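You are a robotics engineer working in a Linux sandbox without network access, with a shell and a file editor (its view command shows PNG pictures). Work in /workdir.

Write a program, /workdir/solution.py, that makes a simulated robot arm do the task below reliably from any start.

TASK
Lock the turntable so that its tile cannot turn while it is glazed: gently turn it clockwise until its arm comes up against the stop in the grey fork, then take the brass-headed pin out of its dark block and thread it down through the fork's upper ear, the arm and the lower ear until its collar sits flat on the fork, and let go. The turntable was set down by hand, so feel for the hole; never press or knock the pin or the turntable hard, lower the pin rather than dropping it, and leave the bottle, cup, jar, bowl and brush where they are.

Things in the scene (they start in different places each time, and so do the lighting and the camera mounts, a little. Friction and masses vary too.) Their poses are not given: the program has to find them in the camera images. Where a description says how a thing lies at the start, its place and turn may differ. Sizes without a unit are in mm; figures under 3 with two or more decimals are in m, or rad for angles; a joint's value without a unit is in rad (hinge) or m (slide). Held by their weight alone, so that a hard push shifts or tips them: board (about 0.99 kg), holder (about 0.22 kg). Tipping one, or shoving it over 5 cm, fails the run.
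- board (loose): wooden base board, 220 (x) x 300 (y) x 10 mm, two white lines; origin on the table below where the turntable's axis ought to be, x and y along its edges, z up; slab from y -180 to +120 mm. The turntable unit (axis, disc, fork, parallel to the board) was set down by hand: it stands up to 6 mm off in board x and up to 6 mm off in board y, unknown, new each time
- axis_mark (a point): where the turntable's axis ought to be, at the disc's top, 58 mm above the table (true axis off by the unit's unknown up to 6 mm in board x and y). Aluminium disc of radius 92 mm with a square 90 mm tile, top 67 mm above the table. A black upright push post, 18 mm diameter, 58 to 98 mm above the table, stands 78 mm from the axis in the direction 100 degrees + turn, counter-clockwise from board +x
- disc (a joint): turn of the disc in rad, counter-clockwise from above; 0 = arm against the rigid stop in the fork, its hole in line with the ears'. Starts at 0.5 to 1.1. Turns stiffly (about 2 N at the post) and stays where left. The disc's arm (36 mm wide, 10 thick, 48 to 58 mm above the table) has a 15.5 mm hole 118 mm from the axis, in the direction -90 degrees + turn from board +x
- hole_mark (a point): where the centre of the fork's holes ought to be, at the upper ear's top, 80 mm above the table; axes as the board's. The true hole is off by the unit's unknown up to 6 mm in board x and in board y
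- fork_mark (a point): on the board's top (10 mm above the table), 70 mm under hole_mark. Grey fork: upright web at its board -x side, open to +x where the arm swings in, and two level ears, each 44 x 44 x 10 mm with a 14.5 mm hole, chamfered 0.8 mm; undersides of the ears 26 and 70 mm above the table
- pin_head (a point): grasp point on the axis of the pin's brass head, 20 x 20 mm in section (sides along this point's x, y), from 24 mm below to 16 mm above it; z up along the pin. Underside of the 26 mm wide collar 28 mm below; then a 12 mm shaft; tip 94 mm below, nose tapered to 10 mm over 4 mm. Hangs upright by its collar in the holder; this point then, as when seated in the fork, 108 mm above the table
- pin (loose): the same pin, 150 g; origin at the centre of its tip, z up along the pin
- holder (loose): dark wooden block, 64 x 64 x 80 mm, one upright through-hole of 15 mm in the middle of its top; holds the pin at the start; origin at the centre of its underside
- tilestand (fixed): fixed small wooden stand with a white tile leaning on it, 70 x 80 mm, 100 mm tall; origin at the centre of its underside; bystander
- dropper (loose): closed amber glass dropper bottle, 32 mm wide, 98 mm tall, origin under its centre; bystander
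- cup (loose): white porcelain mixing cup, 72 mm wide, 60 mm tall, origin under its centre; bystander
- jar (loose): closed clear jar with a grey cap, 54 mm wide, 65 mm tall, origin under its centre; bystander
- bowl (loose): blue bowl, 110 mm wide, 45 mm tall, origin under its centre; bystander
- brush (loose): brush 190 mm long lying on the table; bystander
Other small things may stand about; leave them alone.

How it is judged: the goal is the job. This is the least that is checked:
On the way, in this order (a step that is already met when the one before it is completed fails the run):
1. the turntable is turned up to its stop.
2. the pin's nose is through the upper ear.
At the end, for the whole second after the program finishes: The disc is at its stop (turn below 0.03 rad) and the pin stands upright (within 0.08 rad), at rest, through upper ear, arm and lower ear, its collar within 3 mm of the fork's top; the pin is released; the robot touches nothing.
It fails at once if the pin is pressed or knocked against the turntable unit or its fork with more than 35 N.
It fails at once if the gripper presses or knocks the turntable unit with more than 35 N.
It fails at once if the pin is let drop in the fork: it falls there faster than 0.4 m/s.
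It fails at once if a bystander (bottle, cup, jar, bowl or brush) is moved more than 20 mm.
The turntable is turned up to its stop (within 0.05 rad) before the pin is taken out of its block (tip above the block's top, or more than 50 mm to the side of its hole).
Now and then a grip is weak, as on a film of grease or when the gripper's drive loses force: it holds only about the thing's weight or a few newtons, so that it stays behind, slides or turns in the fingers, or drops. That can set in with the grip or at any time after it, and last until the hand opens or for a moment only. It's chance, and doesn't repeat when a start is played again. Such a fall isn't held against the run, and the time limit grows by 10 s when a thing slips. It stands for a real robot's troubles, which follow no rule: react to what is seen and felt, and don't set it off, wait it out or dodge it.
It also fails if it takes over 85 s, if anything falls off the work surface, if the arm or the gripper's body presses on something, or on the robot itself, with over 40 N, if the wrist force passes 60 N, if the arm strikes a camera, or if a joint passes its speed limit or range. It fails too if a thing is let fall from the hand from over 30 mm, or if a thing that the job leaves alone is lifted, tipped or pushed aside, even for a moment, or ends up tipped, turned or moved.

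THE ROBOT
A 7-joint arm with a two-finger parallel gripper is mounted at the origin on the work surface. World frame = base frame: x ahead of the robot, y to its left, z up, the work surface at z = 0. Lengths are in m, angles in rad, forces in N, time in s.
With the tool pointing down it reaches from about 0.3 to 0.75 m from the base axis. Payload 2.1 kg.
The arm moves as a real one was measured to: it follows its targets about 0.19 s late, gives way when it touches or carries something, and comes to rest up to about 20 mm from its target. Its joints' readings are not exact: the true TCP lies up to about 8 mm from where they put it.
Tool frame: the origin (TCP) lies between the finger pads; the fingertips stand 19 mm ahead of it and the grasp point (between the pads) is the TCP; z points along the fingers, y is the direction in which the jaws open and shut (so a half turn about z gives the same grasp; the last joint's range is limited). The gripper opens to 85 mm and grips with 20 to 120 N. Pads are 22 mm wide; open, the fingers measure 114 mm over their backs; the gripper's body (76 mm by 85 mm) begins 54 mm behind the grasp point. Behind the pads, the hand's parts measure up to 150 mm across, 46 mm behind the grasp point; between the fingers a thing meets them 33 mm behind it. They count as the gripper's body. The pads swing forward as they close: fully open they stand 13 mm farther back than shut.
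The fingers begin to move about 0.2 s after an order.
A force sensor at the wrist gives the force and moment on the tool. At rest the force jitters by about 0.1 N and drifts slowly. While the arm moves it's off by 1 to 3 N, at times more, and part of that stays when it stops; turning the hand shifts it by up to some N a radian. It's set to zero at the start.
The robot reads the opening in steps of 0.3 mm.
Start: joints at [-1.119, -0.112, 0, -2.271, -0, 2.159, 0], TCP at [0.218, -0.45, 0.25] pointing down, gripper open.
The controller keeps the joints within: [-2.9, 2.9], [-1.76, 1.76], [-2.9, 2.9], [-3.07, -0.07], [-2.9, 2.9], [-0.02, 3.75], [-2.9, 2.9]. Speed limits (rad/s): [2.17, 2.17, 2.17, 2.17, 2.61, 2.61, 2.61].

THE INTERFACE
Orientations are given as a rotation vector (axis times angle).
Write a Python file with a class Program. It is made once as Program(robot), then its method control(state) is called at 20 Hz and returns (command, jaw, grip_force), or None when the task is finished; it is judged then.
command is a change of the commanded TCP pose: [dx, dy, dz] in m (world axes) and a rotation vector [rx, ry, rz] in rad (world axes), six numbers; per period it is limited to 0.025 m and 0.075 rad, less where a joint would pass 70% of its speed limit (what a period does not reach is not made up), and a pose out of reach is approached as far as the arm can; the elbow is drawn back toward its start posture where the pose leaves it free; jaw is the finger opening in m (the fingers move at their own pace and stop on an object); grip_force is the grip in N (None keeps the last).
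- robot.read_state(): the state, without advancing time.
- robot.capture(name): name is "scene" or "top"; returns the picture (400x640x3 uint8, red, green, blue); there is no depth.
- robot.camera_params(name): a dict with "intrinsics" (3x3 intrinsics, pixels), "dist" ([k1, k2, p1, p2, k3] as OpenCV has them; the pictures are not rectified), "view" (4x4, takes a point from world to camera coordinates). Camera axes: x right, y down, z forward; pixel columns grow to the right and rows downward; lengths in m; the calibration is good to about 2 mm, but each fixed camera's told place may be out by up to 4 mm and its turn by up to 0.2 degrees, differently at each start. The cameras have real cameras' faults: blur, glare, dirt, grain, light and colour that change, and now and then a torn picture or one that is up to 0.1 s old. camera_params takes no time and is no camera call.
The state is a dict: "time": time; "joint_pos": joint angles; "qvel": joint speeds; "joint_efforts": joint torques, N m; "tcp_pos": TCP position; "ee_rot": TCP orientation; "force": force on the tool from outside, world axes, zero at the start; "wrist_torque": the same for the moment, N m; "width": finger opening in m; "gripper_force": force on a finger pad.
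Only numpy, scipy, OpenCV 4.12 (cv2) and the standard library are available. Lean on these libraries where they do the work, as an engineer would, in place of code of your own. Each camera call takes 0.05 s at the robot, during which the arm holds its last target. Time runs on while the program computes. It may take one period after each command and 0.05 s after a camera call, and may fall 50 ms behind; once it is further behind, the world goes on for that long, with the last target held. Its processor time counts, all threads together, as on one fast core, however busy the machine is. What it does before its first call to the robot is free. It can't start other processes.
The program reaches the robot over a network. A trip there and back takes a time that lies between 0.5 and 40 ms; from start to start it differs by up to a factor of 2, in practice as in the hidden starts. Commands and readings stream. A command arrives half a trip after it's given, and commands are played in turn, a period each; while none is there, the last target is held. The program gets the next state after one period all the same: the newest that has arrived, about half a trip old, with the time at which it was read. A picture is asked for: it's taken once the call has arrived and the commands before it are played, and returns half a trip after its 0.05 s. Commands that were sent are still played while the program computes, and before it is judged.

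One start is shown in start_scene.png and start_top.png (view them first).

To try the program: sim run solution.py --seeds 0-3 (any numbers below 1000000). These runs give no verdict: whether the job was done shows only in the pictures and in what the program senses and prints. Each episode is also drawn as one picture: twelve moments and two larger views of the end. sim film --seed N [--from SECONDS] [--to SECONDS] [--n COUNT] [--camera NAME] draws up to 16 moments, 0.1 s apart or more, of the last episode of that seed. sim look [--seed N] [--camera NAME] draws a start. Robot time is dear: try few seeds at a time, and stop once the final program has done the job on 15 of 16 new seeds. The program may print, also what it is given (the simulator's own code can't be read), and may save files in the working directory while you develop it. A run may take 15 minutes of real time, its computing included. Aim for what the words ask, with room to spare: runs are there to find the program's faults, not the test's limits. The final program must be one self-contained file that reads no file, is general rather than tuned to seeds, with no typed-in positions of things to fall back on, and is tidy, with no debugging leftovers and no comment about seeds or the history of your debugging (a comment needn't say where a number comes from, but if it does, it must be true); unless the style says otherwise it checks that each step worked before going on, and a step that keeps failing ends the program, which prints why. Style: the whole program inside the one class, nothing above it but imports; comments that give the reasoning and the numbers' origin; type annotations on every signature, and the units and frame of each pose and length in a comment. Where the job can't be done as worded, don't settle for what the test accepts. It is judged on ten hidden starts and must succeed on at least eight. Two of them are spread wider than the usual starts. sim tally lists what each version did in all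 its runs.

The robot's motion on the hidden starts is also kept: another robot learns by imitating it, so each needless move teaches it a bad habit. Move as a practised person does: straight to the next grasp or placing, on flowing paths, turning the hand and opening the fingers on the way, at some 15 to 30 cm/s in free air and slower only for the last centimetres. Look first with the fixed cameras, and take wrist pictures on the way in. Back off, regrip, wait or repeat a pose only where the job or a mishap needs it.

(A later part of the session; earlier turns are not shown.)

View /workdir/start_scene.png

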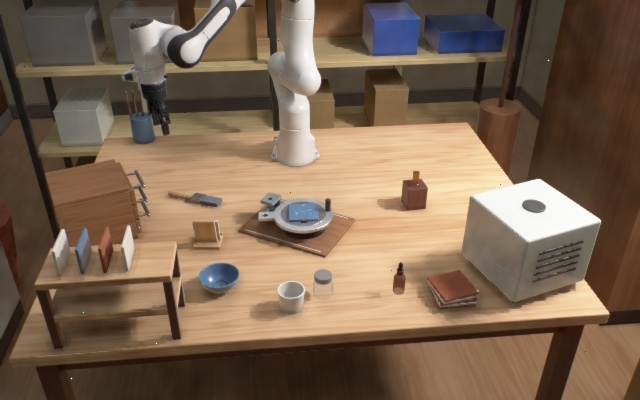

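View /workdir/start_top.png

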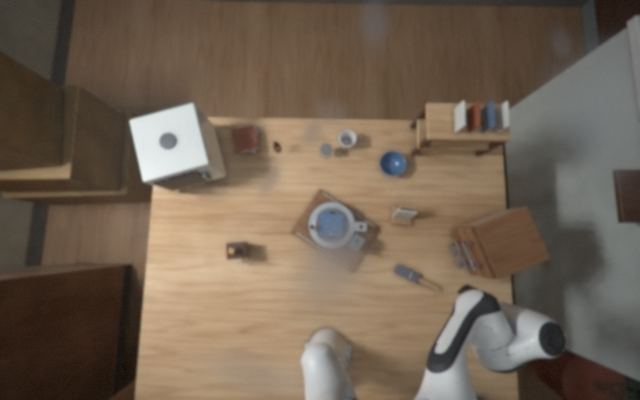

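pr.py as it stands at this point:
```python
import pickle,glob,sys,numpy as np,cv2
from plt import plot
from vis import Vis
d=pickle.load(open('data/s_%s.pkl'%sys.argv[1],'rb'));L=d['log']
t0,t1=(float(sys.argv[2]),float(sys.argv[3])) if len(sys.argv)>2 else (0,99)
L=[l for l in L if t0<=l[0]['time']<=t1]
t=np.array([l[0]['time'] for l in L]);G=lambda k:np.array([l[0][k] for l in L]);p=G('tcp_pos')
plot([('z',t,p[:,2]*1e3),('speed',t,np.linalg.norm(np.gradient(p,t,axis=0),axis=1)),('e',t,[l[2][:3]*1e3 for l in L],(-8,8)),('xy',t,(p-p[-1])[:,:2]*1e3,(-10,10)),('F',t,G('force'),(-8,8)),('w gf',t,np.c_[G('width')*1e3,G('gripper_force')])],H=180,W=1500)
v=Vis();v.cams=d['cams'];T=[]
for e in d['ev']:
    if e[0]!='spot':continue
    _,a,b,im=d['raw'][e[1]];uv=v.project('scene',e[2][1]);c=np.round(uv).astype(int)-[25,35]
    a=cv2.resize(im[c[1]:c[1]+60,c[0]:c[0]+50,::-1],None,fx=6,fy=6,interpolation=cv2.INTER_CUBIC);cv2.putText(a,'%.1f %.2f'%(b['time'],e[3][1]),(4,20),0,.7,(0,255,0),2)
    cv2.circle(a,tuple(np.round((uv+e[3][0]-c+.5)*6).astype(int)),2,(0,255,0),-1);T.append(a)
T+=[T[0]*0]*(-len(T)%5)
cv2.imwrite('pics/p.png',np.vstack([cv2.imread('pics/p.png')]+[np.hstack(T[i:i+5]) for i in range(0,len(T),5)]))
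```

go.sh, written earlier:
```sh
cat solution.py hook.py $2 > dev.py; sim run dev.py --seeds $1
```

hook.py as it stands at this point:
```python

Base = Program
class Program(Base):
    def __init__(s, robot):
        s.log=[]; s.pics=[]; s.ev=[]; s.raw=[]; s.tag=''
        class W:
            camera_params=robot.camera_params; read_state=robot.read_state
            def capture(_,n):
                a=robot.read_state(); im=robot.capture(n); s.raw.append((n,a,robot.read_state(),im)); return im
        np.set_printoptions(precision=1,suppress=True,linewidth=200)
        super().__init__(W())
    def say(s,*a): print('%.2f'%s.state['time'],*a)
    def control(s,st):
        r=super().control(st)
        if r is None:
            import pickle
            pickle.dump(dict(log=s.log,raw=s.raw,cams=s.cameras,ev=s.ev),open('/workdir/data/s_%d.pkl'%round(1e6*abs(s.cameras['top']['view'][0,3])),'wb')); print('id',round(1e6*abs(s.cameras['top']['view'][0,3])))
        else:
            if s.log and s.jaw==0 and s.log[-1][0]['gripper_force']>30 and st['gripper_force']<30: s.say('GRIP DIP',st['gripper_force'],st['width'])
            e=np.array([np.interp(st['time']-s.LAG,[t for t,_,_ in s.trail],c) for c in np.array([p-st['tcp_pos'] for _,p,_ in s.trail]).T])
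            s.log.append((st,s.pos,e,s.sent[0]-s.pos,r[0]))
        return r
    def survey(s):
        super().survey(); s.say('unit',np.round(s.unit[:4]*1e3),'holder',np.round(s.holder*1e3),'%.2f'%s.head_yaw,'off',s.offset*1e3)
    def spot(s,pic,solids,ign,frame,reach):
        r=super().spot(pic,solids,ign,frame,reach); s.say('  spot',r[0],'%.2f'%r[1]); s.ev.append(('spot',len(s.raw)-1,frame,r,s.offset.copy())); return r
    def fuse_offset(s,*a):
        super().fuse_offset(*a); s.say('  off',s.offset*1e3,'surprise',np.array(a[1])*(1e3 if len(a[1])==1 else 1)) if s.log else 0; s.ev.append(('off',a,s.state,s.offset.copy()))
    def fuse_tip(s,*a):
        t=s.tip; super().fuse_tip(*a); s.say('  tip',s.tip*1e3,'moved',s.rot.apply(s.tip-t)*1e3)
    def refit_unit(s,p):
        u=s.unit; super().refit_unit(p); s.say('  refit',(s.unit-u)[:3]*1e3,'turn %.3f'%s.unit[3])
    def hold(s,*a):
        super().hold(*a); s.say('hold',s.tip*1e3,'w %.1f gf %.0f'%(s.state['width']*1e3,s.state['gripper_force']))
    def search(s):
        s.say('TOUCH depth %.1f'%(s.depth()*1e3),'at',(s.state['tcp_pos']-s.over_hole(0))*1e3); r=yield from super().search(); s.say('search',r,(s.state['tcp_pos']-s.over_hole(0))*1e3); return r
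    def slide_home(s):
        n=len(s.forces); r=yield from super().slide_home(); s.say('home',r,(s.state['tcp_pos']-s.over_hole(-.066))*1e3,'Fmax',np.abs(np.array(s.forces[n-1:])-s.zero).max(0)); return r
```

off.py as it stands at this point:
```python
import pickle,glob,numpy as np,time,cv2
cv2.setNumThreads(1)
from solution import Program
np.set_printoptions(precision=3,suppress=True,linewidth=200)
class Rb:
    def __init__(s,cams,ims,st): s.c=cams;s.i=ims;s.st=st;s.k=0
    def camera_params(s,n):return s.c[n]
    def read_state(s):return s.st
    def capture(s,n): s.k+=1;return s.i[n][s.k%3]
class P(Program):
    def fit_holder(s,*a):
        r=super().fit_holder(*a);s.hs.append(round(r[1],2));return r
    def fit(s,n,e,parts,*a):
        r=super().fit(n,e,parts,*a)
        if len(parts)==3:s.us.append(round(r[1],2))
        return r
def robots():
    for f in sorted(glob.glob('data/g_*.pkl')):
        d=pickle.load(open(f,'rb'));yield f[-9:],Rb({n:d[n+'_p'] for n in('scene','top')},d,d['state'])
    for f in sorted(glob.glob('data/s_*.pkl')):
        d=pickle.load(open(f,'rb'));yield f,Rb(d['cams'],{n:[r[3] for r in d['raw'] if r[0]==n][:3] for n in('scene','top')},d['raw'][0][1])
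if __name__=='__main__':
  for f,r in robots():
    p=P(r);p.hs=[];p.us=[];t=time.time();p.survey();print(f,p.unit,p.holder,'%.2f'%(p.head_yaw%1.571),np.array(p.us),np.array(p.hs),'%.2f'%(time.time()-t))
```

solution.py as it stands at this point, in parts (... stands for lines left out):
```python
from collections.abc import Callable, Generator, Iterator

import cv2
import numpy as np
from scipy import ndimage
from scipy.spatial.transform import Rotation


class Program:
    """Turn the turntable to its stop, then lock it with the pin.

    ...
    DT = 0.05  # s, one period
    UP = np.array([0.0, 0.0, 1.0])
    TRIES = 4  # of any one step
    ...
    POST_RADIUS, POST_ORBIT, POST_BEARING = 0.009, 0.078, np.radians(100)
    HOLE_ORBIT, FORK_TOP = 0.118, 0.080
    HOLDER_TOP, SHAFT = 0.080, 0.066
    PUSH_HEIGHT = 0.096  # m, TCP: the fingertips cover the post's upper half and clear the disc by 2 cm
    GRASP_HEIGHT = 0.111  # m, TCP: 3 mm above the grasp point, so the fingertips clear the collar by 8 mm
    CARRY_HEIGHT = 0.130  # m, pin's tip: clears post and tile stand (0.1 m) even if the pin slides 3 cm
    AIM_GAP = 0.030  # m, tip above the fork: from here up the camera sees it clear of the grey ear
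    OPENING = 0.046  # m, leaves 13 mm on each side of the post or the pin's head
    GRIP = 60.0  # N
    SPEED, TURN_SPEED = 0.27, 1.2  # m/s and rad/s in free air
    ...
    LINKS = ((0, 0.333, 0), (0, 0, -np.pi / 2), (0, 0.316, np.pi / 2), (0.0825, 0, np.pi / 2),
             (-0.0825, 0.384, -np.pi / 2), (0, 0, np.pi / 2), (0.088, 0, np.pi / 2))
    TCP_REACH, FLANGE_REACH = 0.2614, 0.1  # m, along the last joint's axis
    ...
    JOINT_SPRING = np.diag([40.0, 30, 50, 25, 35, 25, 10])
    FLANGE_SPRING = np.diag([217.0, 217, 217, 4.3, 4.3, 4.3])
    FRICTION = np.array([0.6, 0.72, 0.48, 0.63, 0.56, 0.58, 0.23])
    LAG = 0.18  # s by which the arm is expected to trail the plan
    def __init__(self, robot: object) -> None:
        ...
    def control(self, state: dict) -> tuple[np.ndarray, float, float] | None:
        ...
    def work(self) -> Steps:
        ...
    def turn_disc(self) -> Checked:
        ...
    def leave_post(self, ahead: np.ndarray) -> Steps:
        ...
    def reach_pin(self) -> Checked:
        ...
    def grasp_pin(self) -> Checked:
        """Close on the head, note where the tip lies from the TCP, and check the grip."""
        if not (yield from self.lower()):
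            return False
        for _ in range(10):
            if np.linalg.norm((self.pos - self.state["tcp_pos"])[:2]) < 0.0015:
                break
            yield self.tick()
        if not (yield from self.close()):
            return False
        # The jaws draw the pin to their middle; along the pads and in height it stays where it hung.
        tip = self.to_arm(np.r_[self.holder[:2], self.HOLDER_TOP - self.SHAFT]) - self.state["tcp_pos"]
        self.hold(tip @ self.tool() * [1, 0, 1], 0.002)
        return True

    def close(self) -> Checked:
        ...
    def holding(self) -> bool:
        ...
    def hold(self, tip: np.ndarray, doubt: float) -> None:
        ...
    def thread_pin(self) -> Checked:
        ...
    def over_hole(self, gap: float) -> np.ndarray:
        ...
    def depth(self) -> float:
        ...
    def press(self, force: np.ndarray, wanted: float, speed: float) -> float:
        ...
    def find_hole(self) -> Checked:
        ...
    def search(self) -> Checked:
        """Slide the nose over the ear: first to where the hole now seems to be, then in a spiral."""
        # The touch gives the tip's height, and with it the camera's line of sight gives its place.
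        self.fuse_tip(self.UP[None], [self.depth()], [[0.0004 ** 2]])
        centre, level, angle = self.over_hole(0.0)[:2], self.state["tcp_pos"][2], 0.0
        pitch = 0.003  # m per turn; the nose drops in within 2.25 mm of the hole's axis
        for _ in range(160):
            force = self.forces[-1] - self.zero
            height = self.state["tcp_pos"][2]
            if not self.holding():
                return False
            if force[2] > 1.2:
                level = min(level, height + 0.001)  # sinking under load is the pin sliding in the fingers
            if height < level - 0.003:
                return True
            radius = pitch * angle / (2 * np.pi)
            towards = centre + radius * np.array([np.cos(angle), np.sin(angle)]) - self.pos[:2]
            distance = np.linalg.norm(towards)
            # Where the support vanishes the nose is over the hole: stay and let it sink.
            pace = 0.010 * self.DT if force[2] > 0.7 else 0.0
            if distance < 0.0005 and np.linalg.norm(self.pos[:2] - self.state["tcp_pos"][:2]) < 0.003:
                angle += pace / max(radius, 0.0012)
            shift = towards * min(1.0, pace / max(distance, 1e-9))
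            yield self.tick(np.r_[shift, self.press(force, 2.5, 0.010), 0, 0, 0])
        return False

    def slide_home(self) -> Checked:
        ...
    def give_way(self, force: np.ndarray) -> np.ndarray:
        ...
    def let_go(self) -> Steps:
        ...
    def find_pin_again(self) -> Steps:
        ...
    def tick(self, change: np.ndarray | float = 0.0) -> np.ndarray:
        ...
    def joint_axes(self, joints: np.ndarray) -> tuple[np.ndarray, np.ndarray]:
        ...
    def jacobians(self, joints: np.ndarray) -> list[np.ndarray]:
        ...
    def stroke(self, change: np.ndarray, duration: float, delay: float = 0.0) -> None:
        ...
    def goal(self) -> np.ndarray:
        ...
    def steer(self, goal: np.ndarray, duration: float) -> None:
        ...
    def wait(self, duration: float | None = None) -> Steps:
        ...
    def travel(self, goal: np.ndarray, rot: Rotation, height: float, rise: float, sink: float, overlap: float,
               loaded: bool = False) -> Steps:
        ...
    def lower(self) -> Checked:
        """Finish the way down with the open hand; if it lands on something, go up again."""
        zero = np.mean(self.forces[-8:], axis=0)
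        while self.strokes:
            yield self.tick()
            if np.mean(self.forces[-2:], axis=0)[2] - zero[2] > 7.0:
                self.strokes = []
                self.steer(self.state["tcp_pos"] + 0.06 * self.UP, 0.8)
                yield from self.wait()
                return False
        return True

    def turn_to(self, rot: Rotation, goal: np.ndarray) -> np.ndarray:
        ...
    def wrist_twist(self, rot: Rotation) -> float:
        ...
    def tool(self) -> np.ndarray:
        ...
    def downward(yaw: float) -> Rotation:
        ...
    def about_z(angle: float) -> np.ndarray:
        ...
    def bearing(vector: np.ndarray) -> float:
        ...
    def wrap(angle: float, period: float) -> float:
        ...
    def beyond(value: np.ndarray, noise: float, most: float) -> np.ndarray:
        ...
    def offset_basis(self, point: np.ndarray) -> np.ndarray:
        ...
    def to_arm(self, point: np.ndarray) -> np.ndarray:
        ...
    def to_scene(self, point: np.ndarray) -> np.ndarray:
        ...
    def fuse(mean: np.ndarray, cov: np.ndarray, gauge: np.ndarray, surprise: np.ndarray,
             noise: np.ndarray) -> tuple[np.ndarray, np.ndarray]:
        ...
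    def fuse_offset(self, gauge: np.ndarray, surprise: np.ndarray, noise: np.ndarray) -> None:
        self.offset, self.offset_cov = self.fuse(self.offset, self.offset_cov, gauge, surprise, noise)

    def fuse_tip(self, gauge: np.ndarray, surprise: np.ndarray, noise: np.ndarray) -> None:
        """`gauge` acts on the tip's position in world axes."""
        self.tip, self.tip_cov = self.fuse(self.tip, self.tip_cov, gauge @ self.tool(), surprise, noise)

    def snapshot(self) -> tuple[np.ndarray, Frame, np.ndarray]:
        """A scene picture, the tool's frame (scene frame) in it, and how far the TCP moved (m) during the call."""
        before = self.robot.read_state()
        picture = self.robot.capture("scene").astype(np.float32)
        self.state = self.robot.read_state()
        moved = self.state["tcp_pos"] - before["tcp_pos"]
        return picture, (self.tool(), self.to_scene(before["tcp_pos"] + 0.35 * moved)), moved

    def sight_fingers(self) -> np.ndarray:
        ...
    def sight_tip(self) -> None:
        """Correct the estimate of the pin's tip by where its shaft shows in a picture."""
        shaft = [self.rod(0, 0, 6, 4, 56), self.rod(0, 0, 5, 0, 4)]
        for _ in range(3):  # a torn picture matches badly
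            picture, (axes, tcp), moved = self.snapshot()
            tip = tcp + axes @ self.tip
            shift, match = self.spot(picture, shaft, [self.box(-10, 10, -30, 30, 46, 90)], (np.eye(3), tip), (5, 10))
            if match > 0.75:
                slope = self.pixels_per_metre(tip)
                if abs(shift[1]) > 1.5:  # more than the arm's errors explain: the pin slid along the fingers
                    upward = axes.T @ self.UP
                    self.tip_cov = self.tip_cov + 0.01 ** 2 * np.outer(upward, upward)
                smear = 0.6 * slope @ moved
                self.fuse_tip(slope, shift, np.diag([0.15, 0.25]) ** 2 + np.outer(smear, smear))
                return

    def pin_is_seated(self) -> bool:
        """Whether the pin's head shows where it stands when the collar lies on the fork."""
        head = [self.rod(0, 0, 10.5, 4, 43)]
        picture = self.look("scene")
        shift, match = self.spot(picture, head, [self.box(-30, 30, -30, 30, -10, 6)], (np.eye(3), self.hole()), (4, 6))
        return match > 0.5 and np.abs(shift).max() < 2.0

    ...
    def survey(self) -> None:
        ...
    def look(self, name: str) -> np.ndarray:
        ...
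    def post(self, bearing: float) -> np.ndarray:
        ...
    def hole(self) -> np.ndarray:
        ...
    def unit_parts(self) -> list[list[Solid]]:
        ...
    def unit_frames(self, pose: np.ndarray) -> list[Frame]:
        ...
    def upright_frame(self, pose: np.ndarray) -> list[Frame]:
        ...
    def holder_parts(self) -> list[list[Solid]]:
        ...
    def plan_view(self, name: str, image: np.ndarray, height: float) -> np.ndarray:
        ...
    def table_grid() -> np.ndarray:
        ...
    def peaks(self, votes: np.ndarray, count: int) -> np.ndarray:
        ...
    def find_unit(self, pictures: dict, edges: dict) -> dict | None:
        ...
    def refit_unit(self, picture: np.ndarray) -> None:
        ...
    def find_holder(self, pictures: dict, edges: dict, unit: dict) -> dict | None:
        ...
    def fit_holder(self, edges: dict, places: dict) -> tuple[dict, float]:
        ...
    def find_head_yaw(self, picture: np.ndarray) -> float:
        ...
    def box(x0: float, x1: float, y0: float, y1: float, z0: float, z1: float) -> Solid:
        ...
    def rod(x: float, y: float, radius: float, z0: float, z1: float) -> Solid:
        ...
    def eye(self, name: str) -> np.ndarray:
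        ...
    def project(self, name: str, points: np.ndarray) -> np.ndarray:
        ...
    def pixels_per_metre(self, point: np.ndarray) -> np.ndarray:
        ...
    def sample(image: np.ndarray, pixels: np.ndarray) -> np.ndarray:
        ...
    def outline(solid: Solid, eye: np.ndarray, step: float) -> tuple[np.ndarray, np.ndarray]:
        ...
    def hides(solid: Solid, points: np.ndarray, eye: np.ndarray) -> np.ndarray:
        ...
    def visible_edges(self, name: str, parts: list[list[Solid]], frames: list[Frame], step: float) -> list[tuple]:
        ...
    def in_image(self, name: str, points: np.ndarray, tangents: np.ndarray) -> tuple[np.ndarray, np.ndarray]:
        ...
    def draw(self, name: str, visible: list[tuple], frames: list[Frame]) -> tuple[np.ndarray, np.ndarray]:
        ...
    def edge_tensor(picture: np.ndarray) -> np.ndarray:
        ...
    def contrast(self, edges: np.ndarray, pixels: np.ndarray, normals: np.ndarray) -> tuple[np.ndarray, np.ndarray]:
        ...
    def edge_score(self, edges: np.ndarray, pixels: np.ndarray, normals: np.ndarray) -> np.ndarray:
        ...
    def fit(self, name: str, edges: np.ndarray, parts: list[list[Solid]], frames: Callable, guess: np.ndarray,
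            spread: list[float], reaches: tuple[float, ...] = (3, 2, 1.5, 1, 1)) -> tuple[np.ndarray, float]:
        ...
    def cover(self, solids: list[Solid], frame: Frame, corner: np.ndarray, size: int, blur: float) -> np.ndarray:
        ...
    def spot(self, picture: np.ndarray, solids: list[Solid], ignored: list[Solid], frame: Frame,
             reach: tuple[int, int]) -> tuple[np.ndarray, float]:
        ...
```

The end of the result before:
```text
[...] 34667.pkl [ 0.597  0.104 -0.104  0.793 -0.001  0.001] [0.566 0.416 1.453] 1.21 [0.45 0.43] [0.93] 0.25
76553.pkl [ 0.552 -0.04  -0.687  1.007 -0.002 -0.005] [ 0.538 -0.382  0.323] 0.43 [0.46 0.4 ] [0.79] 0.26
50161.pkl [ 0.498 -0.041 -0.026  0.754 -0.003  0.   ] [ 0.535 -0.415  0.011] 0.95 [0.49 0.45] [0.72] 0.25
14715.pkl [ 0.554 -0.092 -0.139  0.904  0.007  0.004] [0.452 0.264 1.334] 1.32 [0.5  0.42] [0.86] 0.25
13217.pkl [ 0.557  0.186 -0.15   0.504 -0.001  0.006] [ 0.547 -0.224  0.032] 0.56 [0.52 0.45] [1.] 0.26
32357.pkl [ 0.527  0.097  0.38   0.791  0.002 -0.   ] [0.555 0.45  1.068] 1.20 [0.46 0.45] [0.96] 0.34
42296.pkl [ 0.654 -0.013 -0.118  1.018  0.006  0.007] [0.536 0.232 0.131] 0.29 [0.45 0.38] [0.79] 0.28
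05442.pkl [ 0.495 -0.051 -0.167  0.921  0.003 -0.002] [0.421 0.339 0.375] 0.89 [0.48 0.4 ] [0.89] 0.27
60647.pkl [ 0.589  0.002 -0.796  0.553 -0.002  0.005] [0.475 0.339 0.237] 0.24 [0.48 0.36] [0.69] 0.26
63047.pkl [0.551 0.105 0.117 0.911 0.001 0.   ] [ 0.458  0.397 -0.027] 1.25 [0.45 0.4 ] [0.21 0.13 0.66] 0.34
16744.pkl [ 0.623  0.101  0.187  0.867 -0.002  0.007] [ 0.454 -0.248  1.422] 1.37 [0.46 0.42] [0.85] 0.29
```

```bash
cd /workdir; bash go.sh 0-3
```

```text
seed 0: stopped at 0.00 s: the program stopped with an error, or used up its computing time (0.0 s)
  peaks (forces smoothed over 0.04 s; joint_speed as a share of its limit): {'wrist_N': 0.0, 'joint_speed': 0.0}
  printed:
    Traceback (most recent call last):
      File "/workdir/dev.py", line 922, in __init__
        super().__init__(W())
        ~~~~~~~~~~~~~~~~^^^^^
      File "/workdir/dev.py", line 55, in __init__
        self.cameras = {name: robot.camera_params(name) for name in ("scene", "top")}
                              ~~~~~~~~~~~~~~~~~~~^^^^^^
    TypeError: make.<locals>.<lambda>() takes 1 positional argument but 2 were given
seed 1: stopped at 0.00 s: the program stopped with an error, or used up its computing time (0.0 s)
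  peaks (forces smoothed over 0.04 s; joint_speed as a share of its limit): {'wrist_N': 0.0, 'joint_speed': 0.0}
  printed:
    Traceback (most recent call last):
      File "/workdir/dev.py", line 922, in __init__
        super().__init__(W())
        ~~~~~~~~~~~~~~~~^^^^^
      File "/workdir/dev.py", line 55, in __init__
        self.cameras = {name: robot.camera_params(name) for name in ("scene", "top")}
                              ~~~~~~~~~~~~~~~~~~~^^^^^^
    TypeError: make.<locals>.<lambda>() takes 1 positional argument but 2 were given
seed 2: stopped at 0.00 s: the program stopped with an error, or used up its computing time (0.0 s)
  peaks (forces smoothed over 0.04 s; joint_speed as a share of its limit): {'wrist_N': 0.0, 'joint_speed': 0.0}
  printed:
    Traceback (most recent call last):
      File "/workdir/dev.py", line 922, in __init__
        super().__init__(W())
        ~~~~~~~~~~~~~~~~^^^^^
      File "/workdir/dev.py", line 55, in __init__
        self.cameras = {name: robot.camera_params(name) for name in ("scene", "top")}
                              ~~~~~~~~~~~~~~~~~~~^^^^^^
    TypeError: make.<locals>.<lambda>() takes 1 positional argument but 2 were given
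seed 3: stopped at 0.00 s: the program stopped with an error, or used up its computing time (0.0 s)
  peaks (forces smoothed over 0.04 s; joint_speed as a share of its limit): {'wrist_N': 0.0, 'joint_speed': 0.0}
  printed:
    Traceback (most recent call last):
      File "/workdir/dev.py", line 922, in __init__
        super().__init__(W())
        ~~~~~~~~~~~~~~~~^^^^^
      File "/workdir/dev.py", line 55, in __init__
        self.cameras = {name: robot.camera_params(name) for name in ("scene", "top")}
                              ~~~~~~~~~~~~~~~~~~~^^^^^^
    TypeError: make.<locals>.<lambda>() takes 1 positional argument but 2 were given
4 run
```

```bash
cd /workdir; sed -i 's/camera_params=robot.camera_params; read_state=robot.read_state/camera_params=staticmethod(robot.camera_params); read_state=staticmethod(robot.read_state)/' hook.py; wc -l solution.py; bash go.sh 0-3
```

```text
911 solution.py
seed 0: ran (26.63 s, 0.19 s of it while the program computed)
  peaks (forces smoothed over 0.04 s; joint_speed as a share of its limit): {'wrist_N': 7.88, 'joint_speed': 0.35}
  printed:
    0.00 unit [ 530.  121. -379.  857.] holder [401. 386. 253.] -1.49 off [ 0.   0.   0.  14.8 -1.6]
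    3.94   spot [ 1.2 -1.6] 0.96
    3.94   off [-0.7 -2.2 -1.7 15.2 -2.7] surprise [ 1.2 -1.6]
    7.19   off [ 2.5 -3.8 -0.8 16.5 -3.3] surprise [5.6]
    10.26   spot [ 0.2 -0.2] 0.95
    10.26   off [ 2.  -3.8 -1.3 16.9 -3.4] surprise [ 0.2 -0.2]
    10.31   refit [-0.4  0.2  0.5] turn -0.020
    12.26 hold [-0.8 -0.  96. ] w 19.8 gf 60
    15.72   spot [ 0. -8.] 0.90
    15.72   tip [-1.5 -0.2 68.1] moved [-0.7  0.1 27.9]
    16.52 TOUCH depth -26.3 at [-1.   1.5 26.3]
    16.52   tip [-27.   -3.6  92.8] moved [-25.7   1.3 -24.7]
    20.93 search True [ 1.8 -1.6 -1.6]
    22.82 home True [ 4.1 -0.8  2.3] Fmax [1.5 1.2 3.7]
    24.12   spot [-1.4  6.6] 0.69
    Giving up: the pin is lost.
    id 33076
seed 1: ran (21.36 s, 0.19 s of it while the program computed)
  peaks (forces smoothed over 0.04 s; joint_speed as a share of its limit): {'wrist_N': 6.53, 'joint_speed': 0.39}
  printed:
    0.00 unit [641.  96. 312. 997.] holder [608. 362.  23.] -1.66 off [ 0.   0.   0.  -7.3  4. ]
    3.81   spot [ 1.4 -1.6] 0.94
    3.81   off [ 0.  -2.6 -1.6 -6.9  2.7] surprise [ 1.4 -1.6]
    7.31   off [ 4.7 -4.  -0.2 -5.5  2.3] surprise [6.2]
    9.68   spot [0.  0.6] 0.95
    9.68   off [ 4.6 -3.8  1.  -5.6  2.2] surprise [0.  0.6]
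    9.72   refit [-0.4 -0.6 -0.3] turn -0.016
    11.53 hold [-1.  -0.  96.6] w 20.5 gf 60
    14.99   spot [1.4 0.2] 0.93
    14.99   tip [-0.6 -3.6 97.1] moved [ 0.7  3.5 -0.5]
    18.54 home True [ 0.3  0.5 -1.2] Fmax [1.9 1.1 4.4]
    19.84   spot [0.  0.4] 0.94
    The turntable is locked.
    id 53434
seed 2: ran (20.65 s, 0.2 s of it while the program computed)
  peaks (forces smoothed over 0.04 s; joint_speed as a share of its limit): {'wrist_N': 6.69, 'joint_speed': 0.46}
  printed:
    0.00 unit [586.  21.  13. 630.] holder [ 519. -371.  125.] -0.25 off [ 0.   0.   0.   0.3 -1.8]
    3.66   spot [ 1.2 -0.8] 0.97
    3.66   off [-0.4 -2.2 -0.8  0.5 -2.9] surprise [ 1.2 -0.8]
    6.46   off [ 0.5 -2.4 -0.5  0.8 -3. ] surprise [1.4]
    9.72   spot [2.  0.8] 0.96
    9.72   off [ 5.3 -3.3  1.6 -2.2 -4.1] surprise [2.  0.8]
    9.78   refit [-0.5 -0.1  2.7] turn -0.002
    11.22 hold [-0.2  0.  95.6] w 19.2 gf 59
    14.29   spot [ 0.2 -1. ] 0.96
    14.29   tip [-1.7 -0.4 93.5] moved [-1.3  0.8  2.1]
    17.84 home True [ 1.1 -0.7  1. ] Fmax [0.9 1.  3.3]
    19.14   spot [-0.6  0. ] 0.97
    The turntable is locked.
    id 21148
seed 3: ran (21.25 s, 0.22 s of it while the program computed)
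  peaks (forces smoothed over 0.04 s; joint_speed as a share of its limit): {'wrist_N': 6.43, 'joint_speed': 0.36}
  printed:
    0.00 unit [ 597.  104. -104.  793.] holder [ 566.  416. 1453.] -0.36 off [ 0.   0.   0.  -4.4  1. ]
    3.92   spot [-0.4 -1.4] 0.93
    3.92   off [ 2.1  0.1 -1.2 -3.8  1.2] surprise [-0.4 -1.4]
    6.97   off [ 4.2 -0.8 -0.6 -3.   0.9] surprise [3.3]
    9.43   spot [-0.4  0. ] 0.96
    9.43   off [ 5.2 -0.8 -0.2 -3.6  1.1] surprise [-0.4  0. ]
    9.48   refit [-0.3 -0.4 -4.1] turn 0.001
    11.38 hold [-1.1 -0.  95.6] w 19.2 gf 60
    15.00   spot [ 1.  -1.2] 0.94
    15.00   tip [-3.3 -2.1 93.1] moved [-1.4  2.8  2.5]
    18.45 home True [-0.2  0.5  1.5] Fmax [1.7 0.8 4.4]
    19.75   spot [-0.2  0.2] 0.98
    The turntable is locked.
    id 45706
seed 0 drawn, picture: /workdir/pics/film_25_0.png
seed 1 drawn, picture: /workdir/pics/film_25_1.png
seed 2 drawn, picture: /workdir/pics/film_25_2.png
seed 3 drawn, picture: /workdir/pics/film_25_3.png
4 run
```

```bash
cd /workdir; python3 pr.py 33076; cp pics/p.png pics/p1.png; python3 pr.py 53434
```

View /workdir/pics/p1.png

View /workdir/pics/p.png

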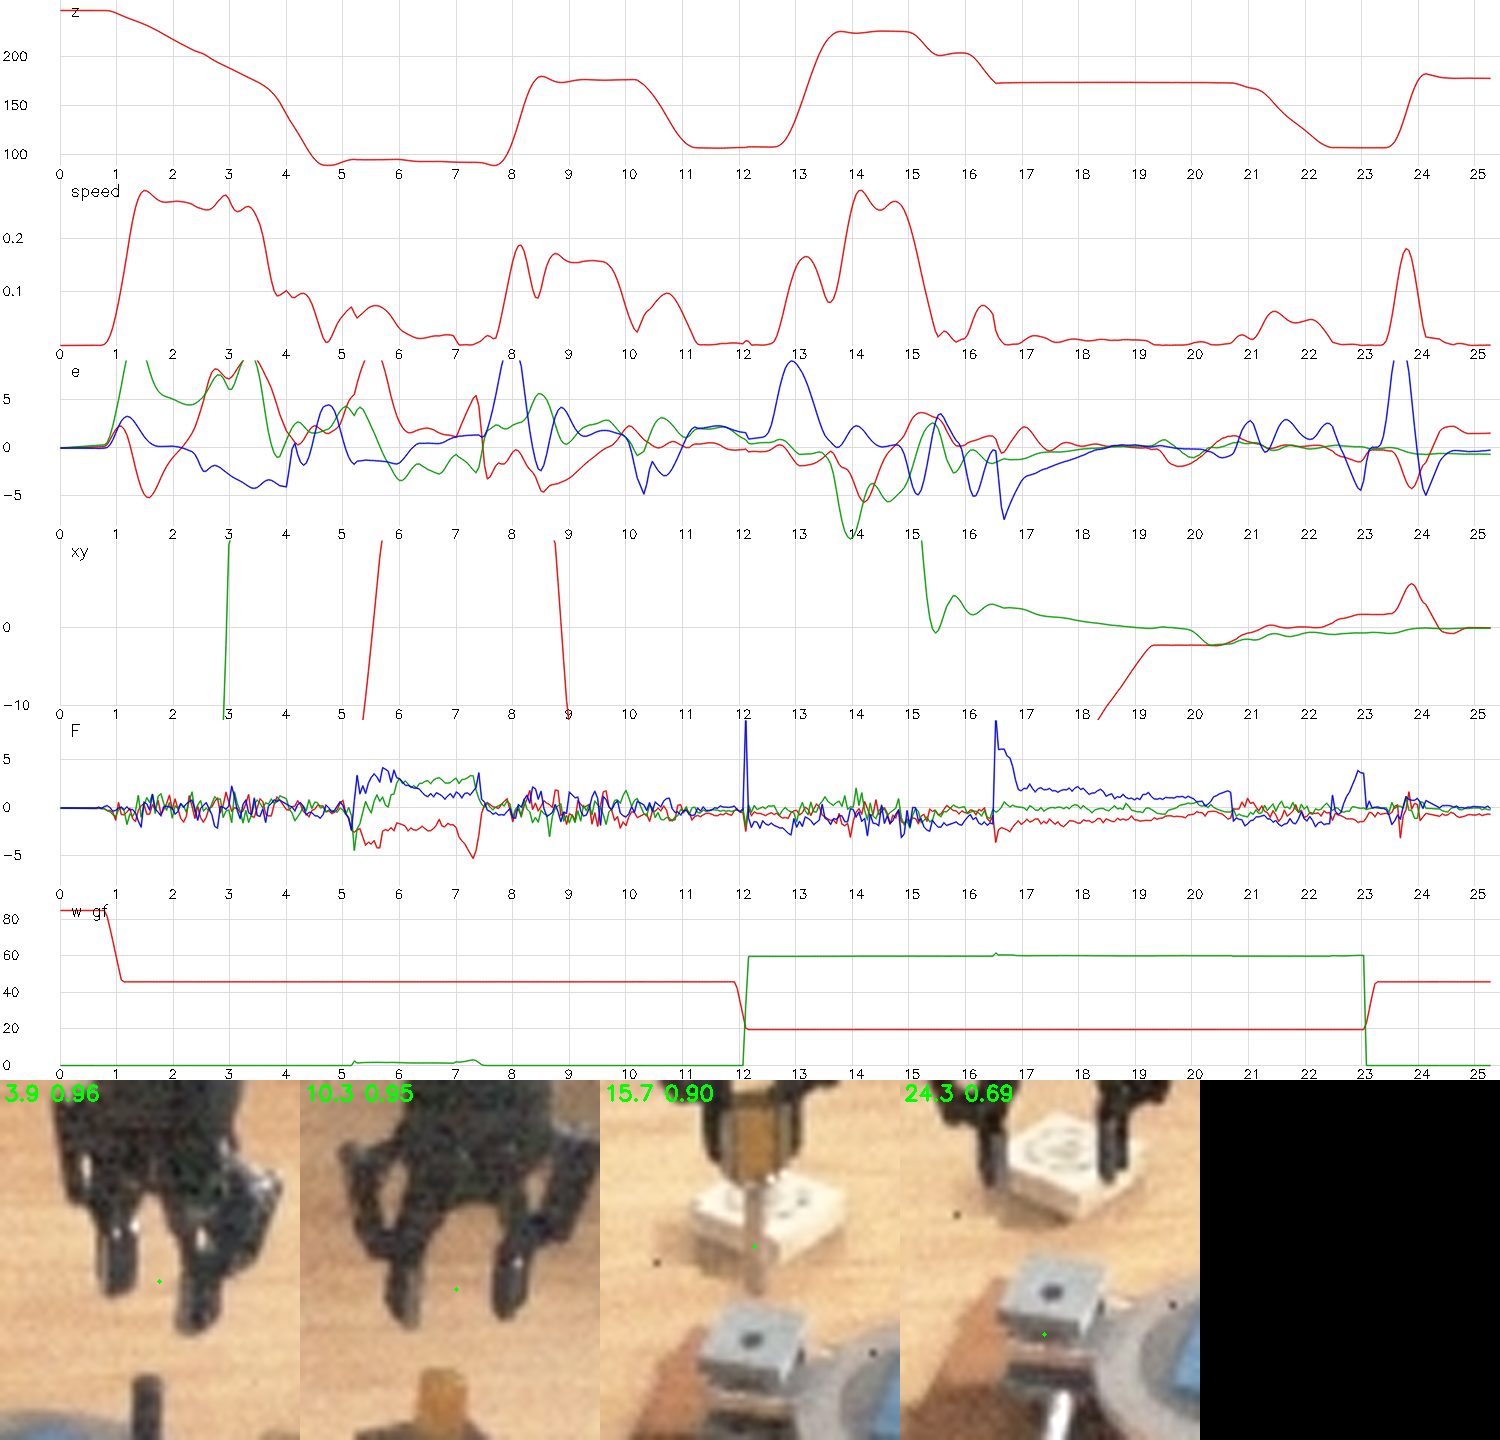

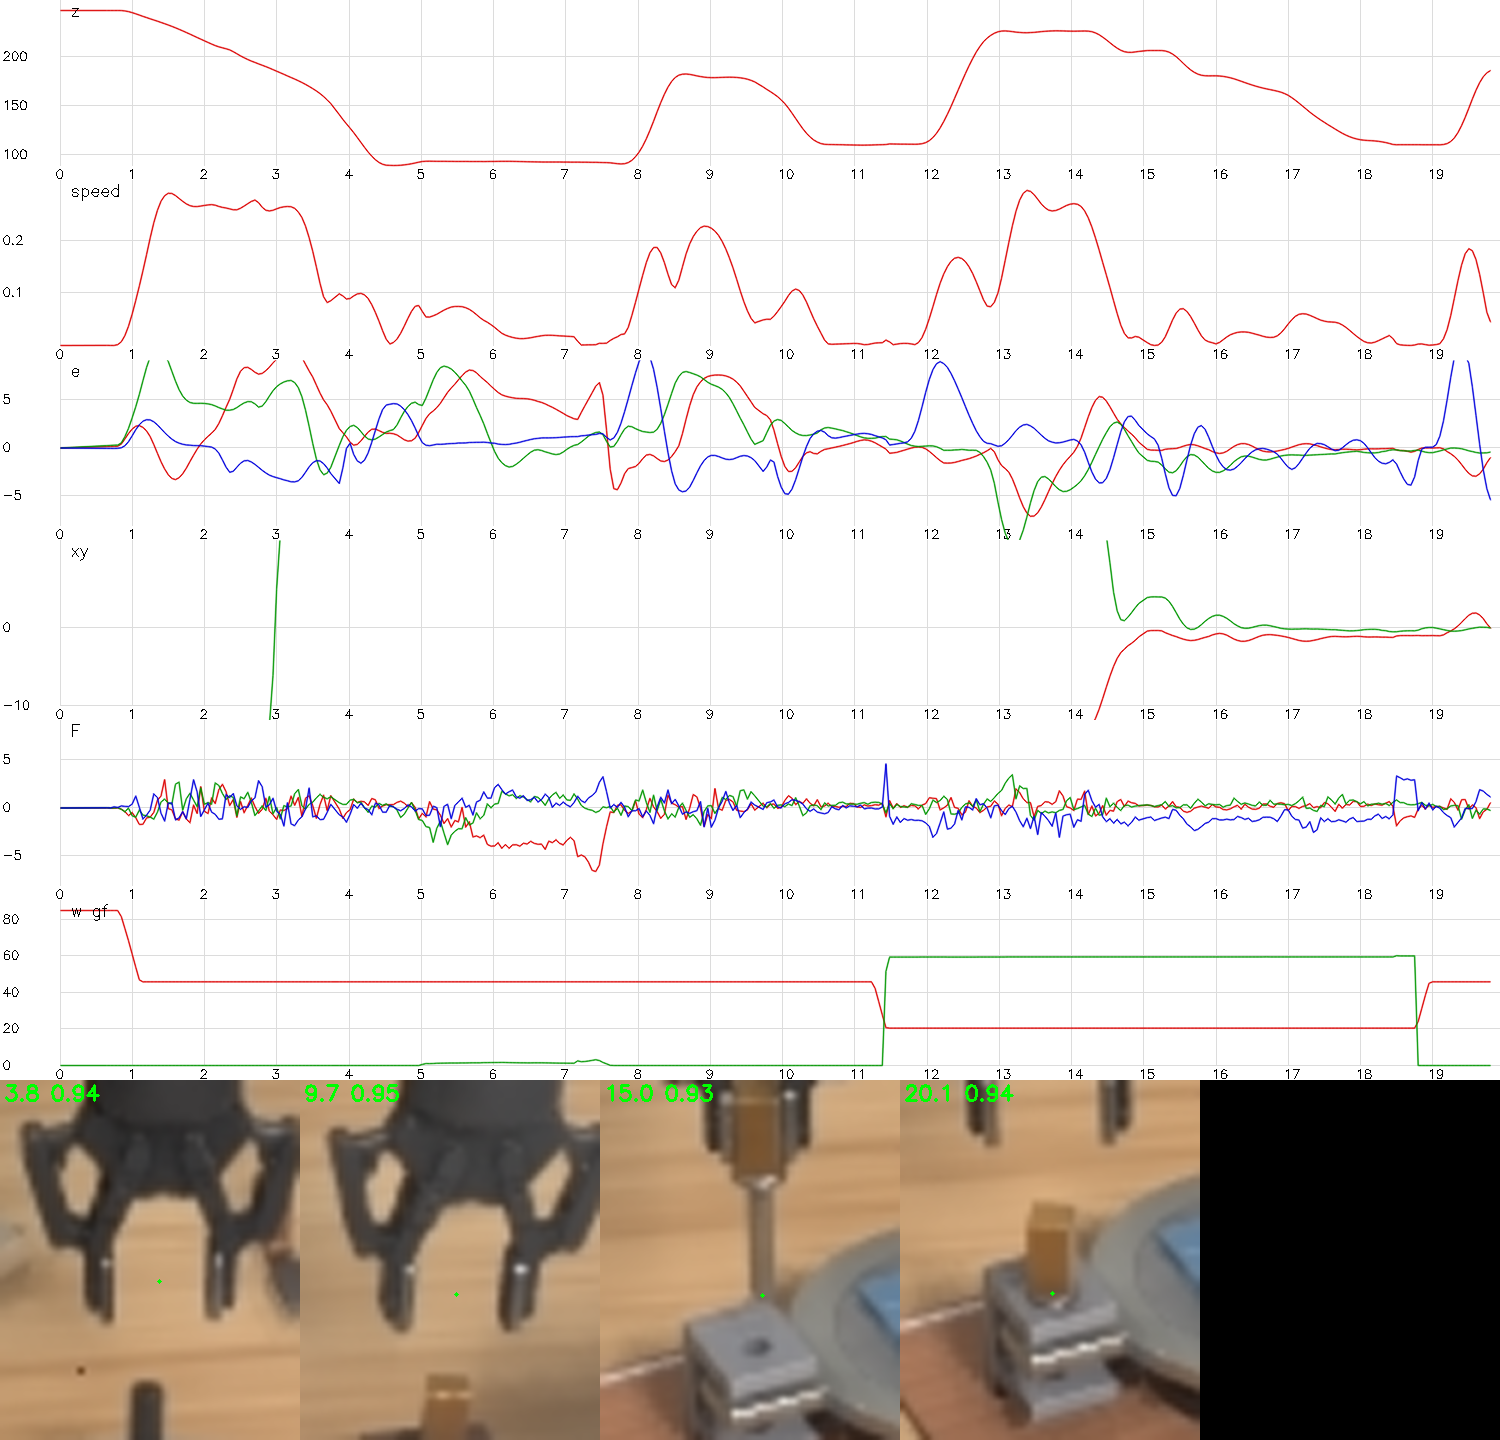

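```bash
cd /workdir; python3 - <<'E'
s=open('solution.py').read()
a=s.index("        shaft = [self.rod(0, 0, 6, 4, 56)");b=s.index("    def pin_is_seated")
s=s[:a]+'''        for _ in range(3):  # a torn picture matches badly
            picture, (axes, tcp), moved = self.snapshot()
            tip = tcp + axes @ self.tip
            shift, lean, match = self.spot_shaft(picture, tip)
            if match > 0.5:
                slope = self.pixels_per_metre(tip)
                if shift[1] > 1.5:  # lower than the arm's errors explain: the pin slid down in the fingers
                    upward = axes.T @ self.UP
                    self.tip_cov = self.tip_cov + 0.01 ** 2 * np.outer(upward, upward)
                smear = 0.6 * slope @ moved
                self.fuse_tip(slope, shift, np.diag([0.15, 0.3]) ** 2 + np.outer(smear, smear))
                return

'''+s[b:]
s+='''
    def spot_shaft(self, picture: np.ndarray, tip: np.ndarray) -> tuple[np.ndarray, float, float]:
        """Find the hanging pin's shaft near `tip` (m, scene frame), before the known background.

        Returns the tip's shift in pixels, the shaft's lean (rad; top to the picture's right) and the
        share (0 to 1) of the picture's change along it that it explains. The steel mirrors the table
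        and shows only faintly, so all candidates are judged on the same pixels.
        """
        end = self.project("scene", tip)
        slope = self.pixels_per_metre(tip)
        scale, rising = np.linalg.norm(slope[0]), slope[0, 2] / slope[1, 2]  # pixels per m; columns per row
        columns, rows = np.round(end)[:, None, None] + np.meshgrid(np.arange(-13, 14), np.arange(-13, 12))
        seen, behind = (cv2.GaussianBlur(self.sample(image, np.stack([columns, rows], axis=-1)), (0, 0), 0.6)
                        for image in (picture, self.background))
        columns, rows = columns - end[0], rows - end[1]
        columns = columns - rising * rows

        def misfits(guesses: np.ndarray, behind: np.ndarray) -> np.ndarray:
            """Squared error left by each guess of column, row and lean, with the shaft in its best colour."""
            column, row, lean = guesses.T[..., None]
            down = rows.ravel() - row
            across = columns.ravel() - column + rising * row + lean * down / (-slope[1, 2] / scale)
            radius = scale * np.interp(down, [-2, 0], [0.006, 0.005])
            # Seen from above, the round end bulges 0.6 pixel below its middle; the blur is 0.85 pixel.
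            share = special.expit(2 * (radius - np.abs(across))) * special.expit(2 * (0.6 - down))
            change, behind = (seen - behind).reshape(-1, 3), behind.reshape(-1, 3)
            colour = (share @ change + share ** 2 @ behind) / (share ** 2).sum(axis=1, keepdims=True)
            return ((change ** 2).sum() + 2 * share @ (change * behind).sum(axis=1) + share ** 2 @ (behind ** 2).sum(axis=1)
                    - (colour ** 2).sum(axis=1) * (share ** 2).sum(axis=1))

        best, beside = np.zeros(3), np.ones_like(columns)
        for ranges in ((np.arange(-6, 6.1), np.arange(-3, 10.1, 2), [0]),
                       ([-0.5, 0, 0.5], np.arange(-4, 4.1), np.arange(-0.16, 0.17, 0.04)),
                       (np.arange(-0.3, 0.4, 0.15), np.arange(-0.6, 0.7, 0.2), [-0.025, -0.0125, 0, 0.0125, 0.025])):
            # Light and shade have changed: take their effect from the pixels beside the shaft.
            weights = beside[..., None].astype(np.float32)
            blur = 10 if beside.all() else 2
            lit = behind * (cv2.GaussianBlur(seen * weights, (0, 0), 3 + blur, sigmaY=blur) + 0.01) \\
                / (cv2.GaussianBlur(behind * weights, (0, 0), 3 + blur, sigmaY=blur) + 0.01)
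            guesses = best + np.stack(np.meshgrid(*ranges), axis=-1).reshape(-1, 3)
            errors = misfits(guesses, lit)
            best = guesses[errors.argmin()]
            beside = np.abs(columns - best[0] + best[2] * rows) > 4.5
        change = ((seen - lit) ** 2).sum(axis=2)
        return best[:2], best[2], (change.sum() - errors.min()) / (change[~beside].sum() + 1000)
'''
s=s.replace("from scipy import ndimage","from scipy import ndimage, special")
s=s.replace('''        # The touch gives the tip's height, and with it the camera's line of sight gives its place.
''','''        # The touch gives the tip's height, and with it the camera's line of sight gives its place.
        # A height far from the expected one rather means that the pin has slid since the picture.
        if abs(self.depth()) > 0.0045:
            self.doubt_height()
''').replace('''                    upward = axes.T @ self.UP
                    self.tip_cov = self.tip_cov + 0.01 ** 2 * np.outer(upward, upward)
''','''                    self.doubt_height()
''').replace('''    def snapshot(''','''    def doubt_height(self) -> None:
        """Allow for the pin having slid along the fingers, by up to the 3 cm of head that they cover."""
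        upward = self.tool().T @ self.UP
        self.tip_cov = self.tip_cov + 0.03 ** 2 * np.outer(upward, upward)

    def snapshot(''')
# start closing and pushing as the descent runs out
s=s.replace("        while self.strokes:\n            yield self.tick()\n            if np.mean","        while max(map(len, self.strokes), default=0) > 3:  # the next step may blend into the last periods\n            yield self.tick()\n            if np.mean")
s=s.replace("        for _ in range(10):\n            if np.linalg.norm((self.pos - self.state[\"tcp_pos\"])[:2]) < 0.0015:","        for _ in range(10):\n            if np.linalg.norm((self.pos - self.state[\"tcp_pos\"])[:2]) < 0.0025:")
open('solution.py','w').write(s)
h=open('hook.py').read()
h+='''    def spot_shaft(s,pic,tip):
        r=super().spot_shaft(pic,tip); s.say('  shaft',r[0],'lean %.3f q %.2f'%r[1:]); s.ev.append(('spot',len(s.raw)-1,(None,tip),(r[0],r[2]),s.offset.copy(),s.background.astype(np.uint8))); return r
'''
open('hook.py','w').write(h)
E
cat > t11.py <<'E'
import pickle,glob,numpy as np,time
from off import *
for f in sorted(glob.glob('data/s_*.pkl')):
    d=pickle.load(open(f,'rb'));p=Program(Rb(d['cams'],None,d['raw'][0][1]));sp=[e for e in d['ev'] if e[0]=='spot']
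    p.background=d['raw'][sp[1][1]][3].astype(np.float32);e=sp[2]
    t=time.time();print(f,e[3],p.spot_shaft(d['raw'][e[1]][3].astype(np.float32),e[2][1]),time.time()-t)
E
OMP_NUM_THREADS=1 python3 t11.py
```

```text
data/s_21148.pkl (array([ 0.2, -1. ]), np.float32(0.9611524)) (array([ 0.35, -0.8 ]), np.float64(-0.014999999999999979), np.float64(0.9718428251149865)) 0.022899389266967773
data/s_33076.pkl (array([ 0., -8.]), np.float32(0.8958931)) (array([0.15, 0.4 ]), np.float64(-0.012499999999999973), np.float64(0.7326633383459235)) 0.0220487117767334
data/s_45706.pkl (array([ 1. , -1.2]), np.float32(0.9436543)) (array([ 1. , -0.2]), np.float64(-0.012499999999999973), np.float64(0.8612728375126496)) 0.017175674438476562
data/s_53434.pkl (array([1.4, 0.2]), np.float32(0.9317601)) (array([1.65, 1.2 ]), np.float64(-0.024999999999999974), np.float64(0.9687212241949723)) 0.017071247100830078
```

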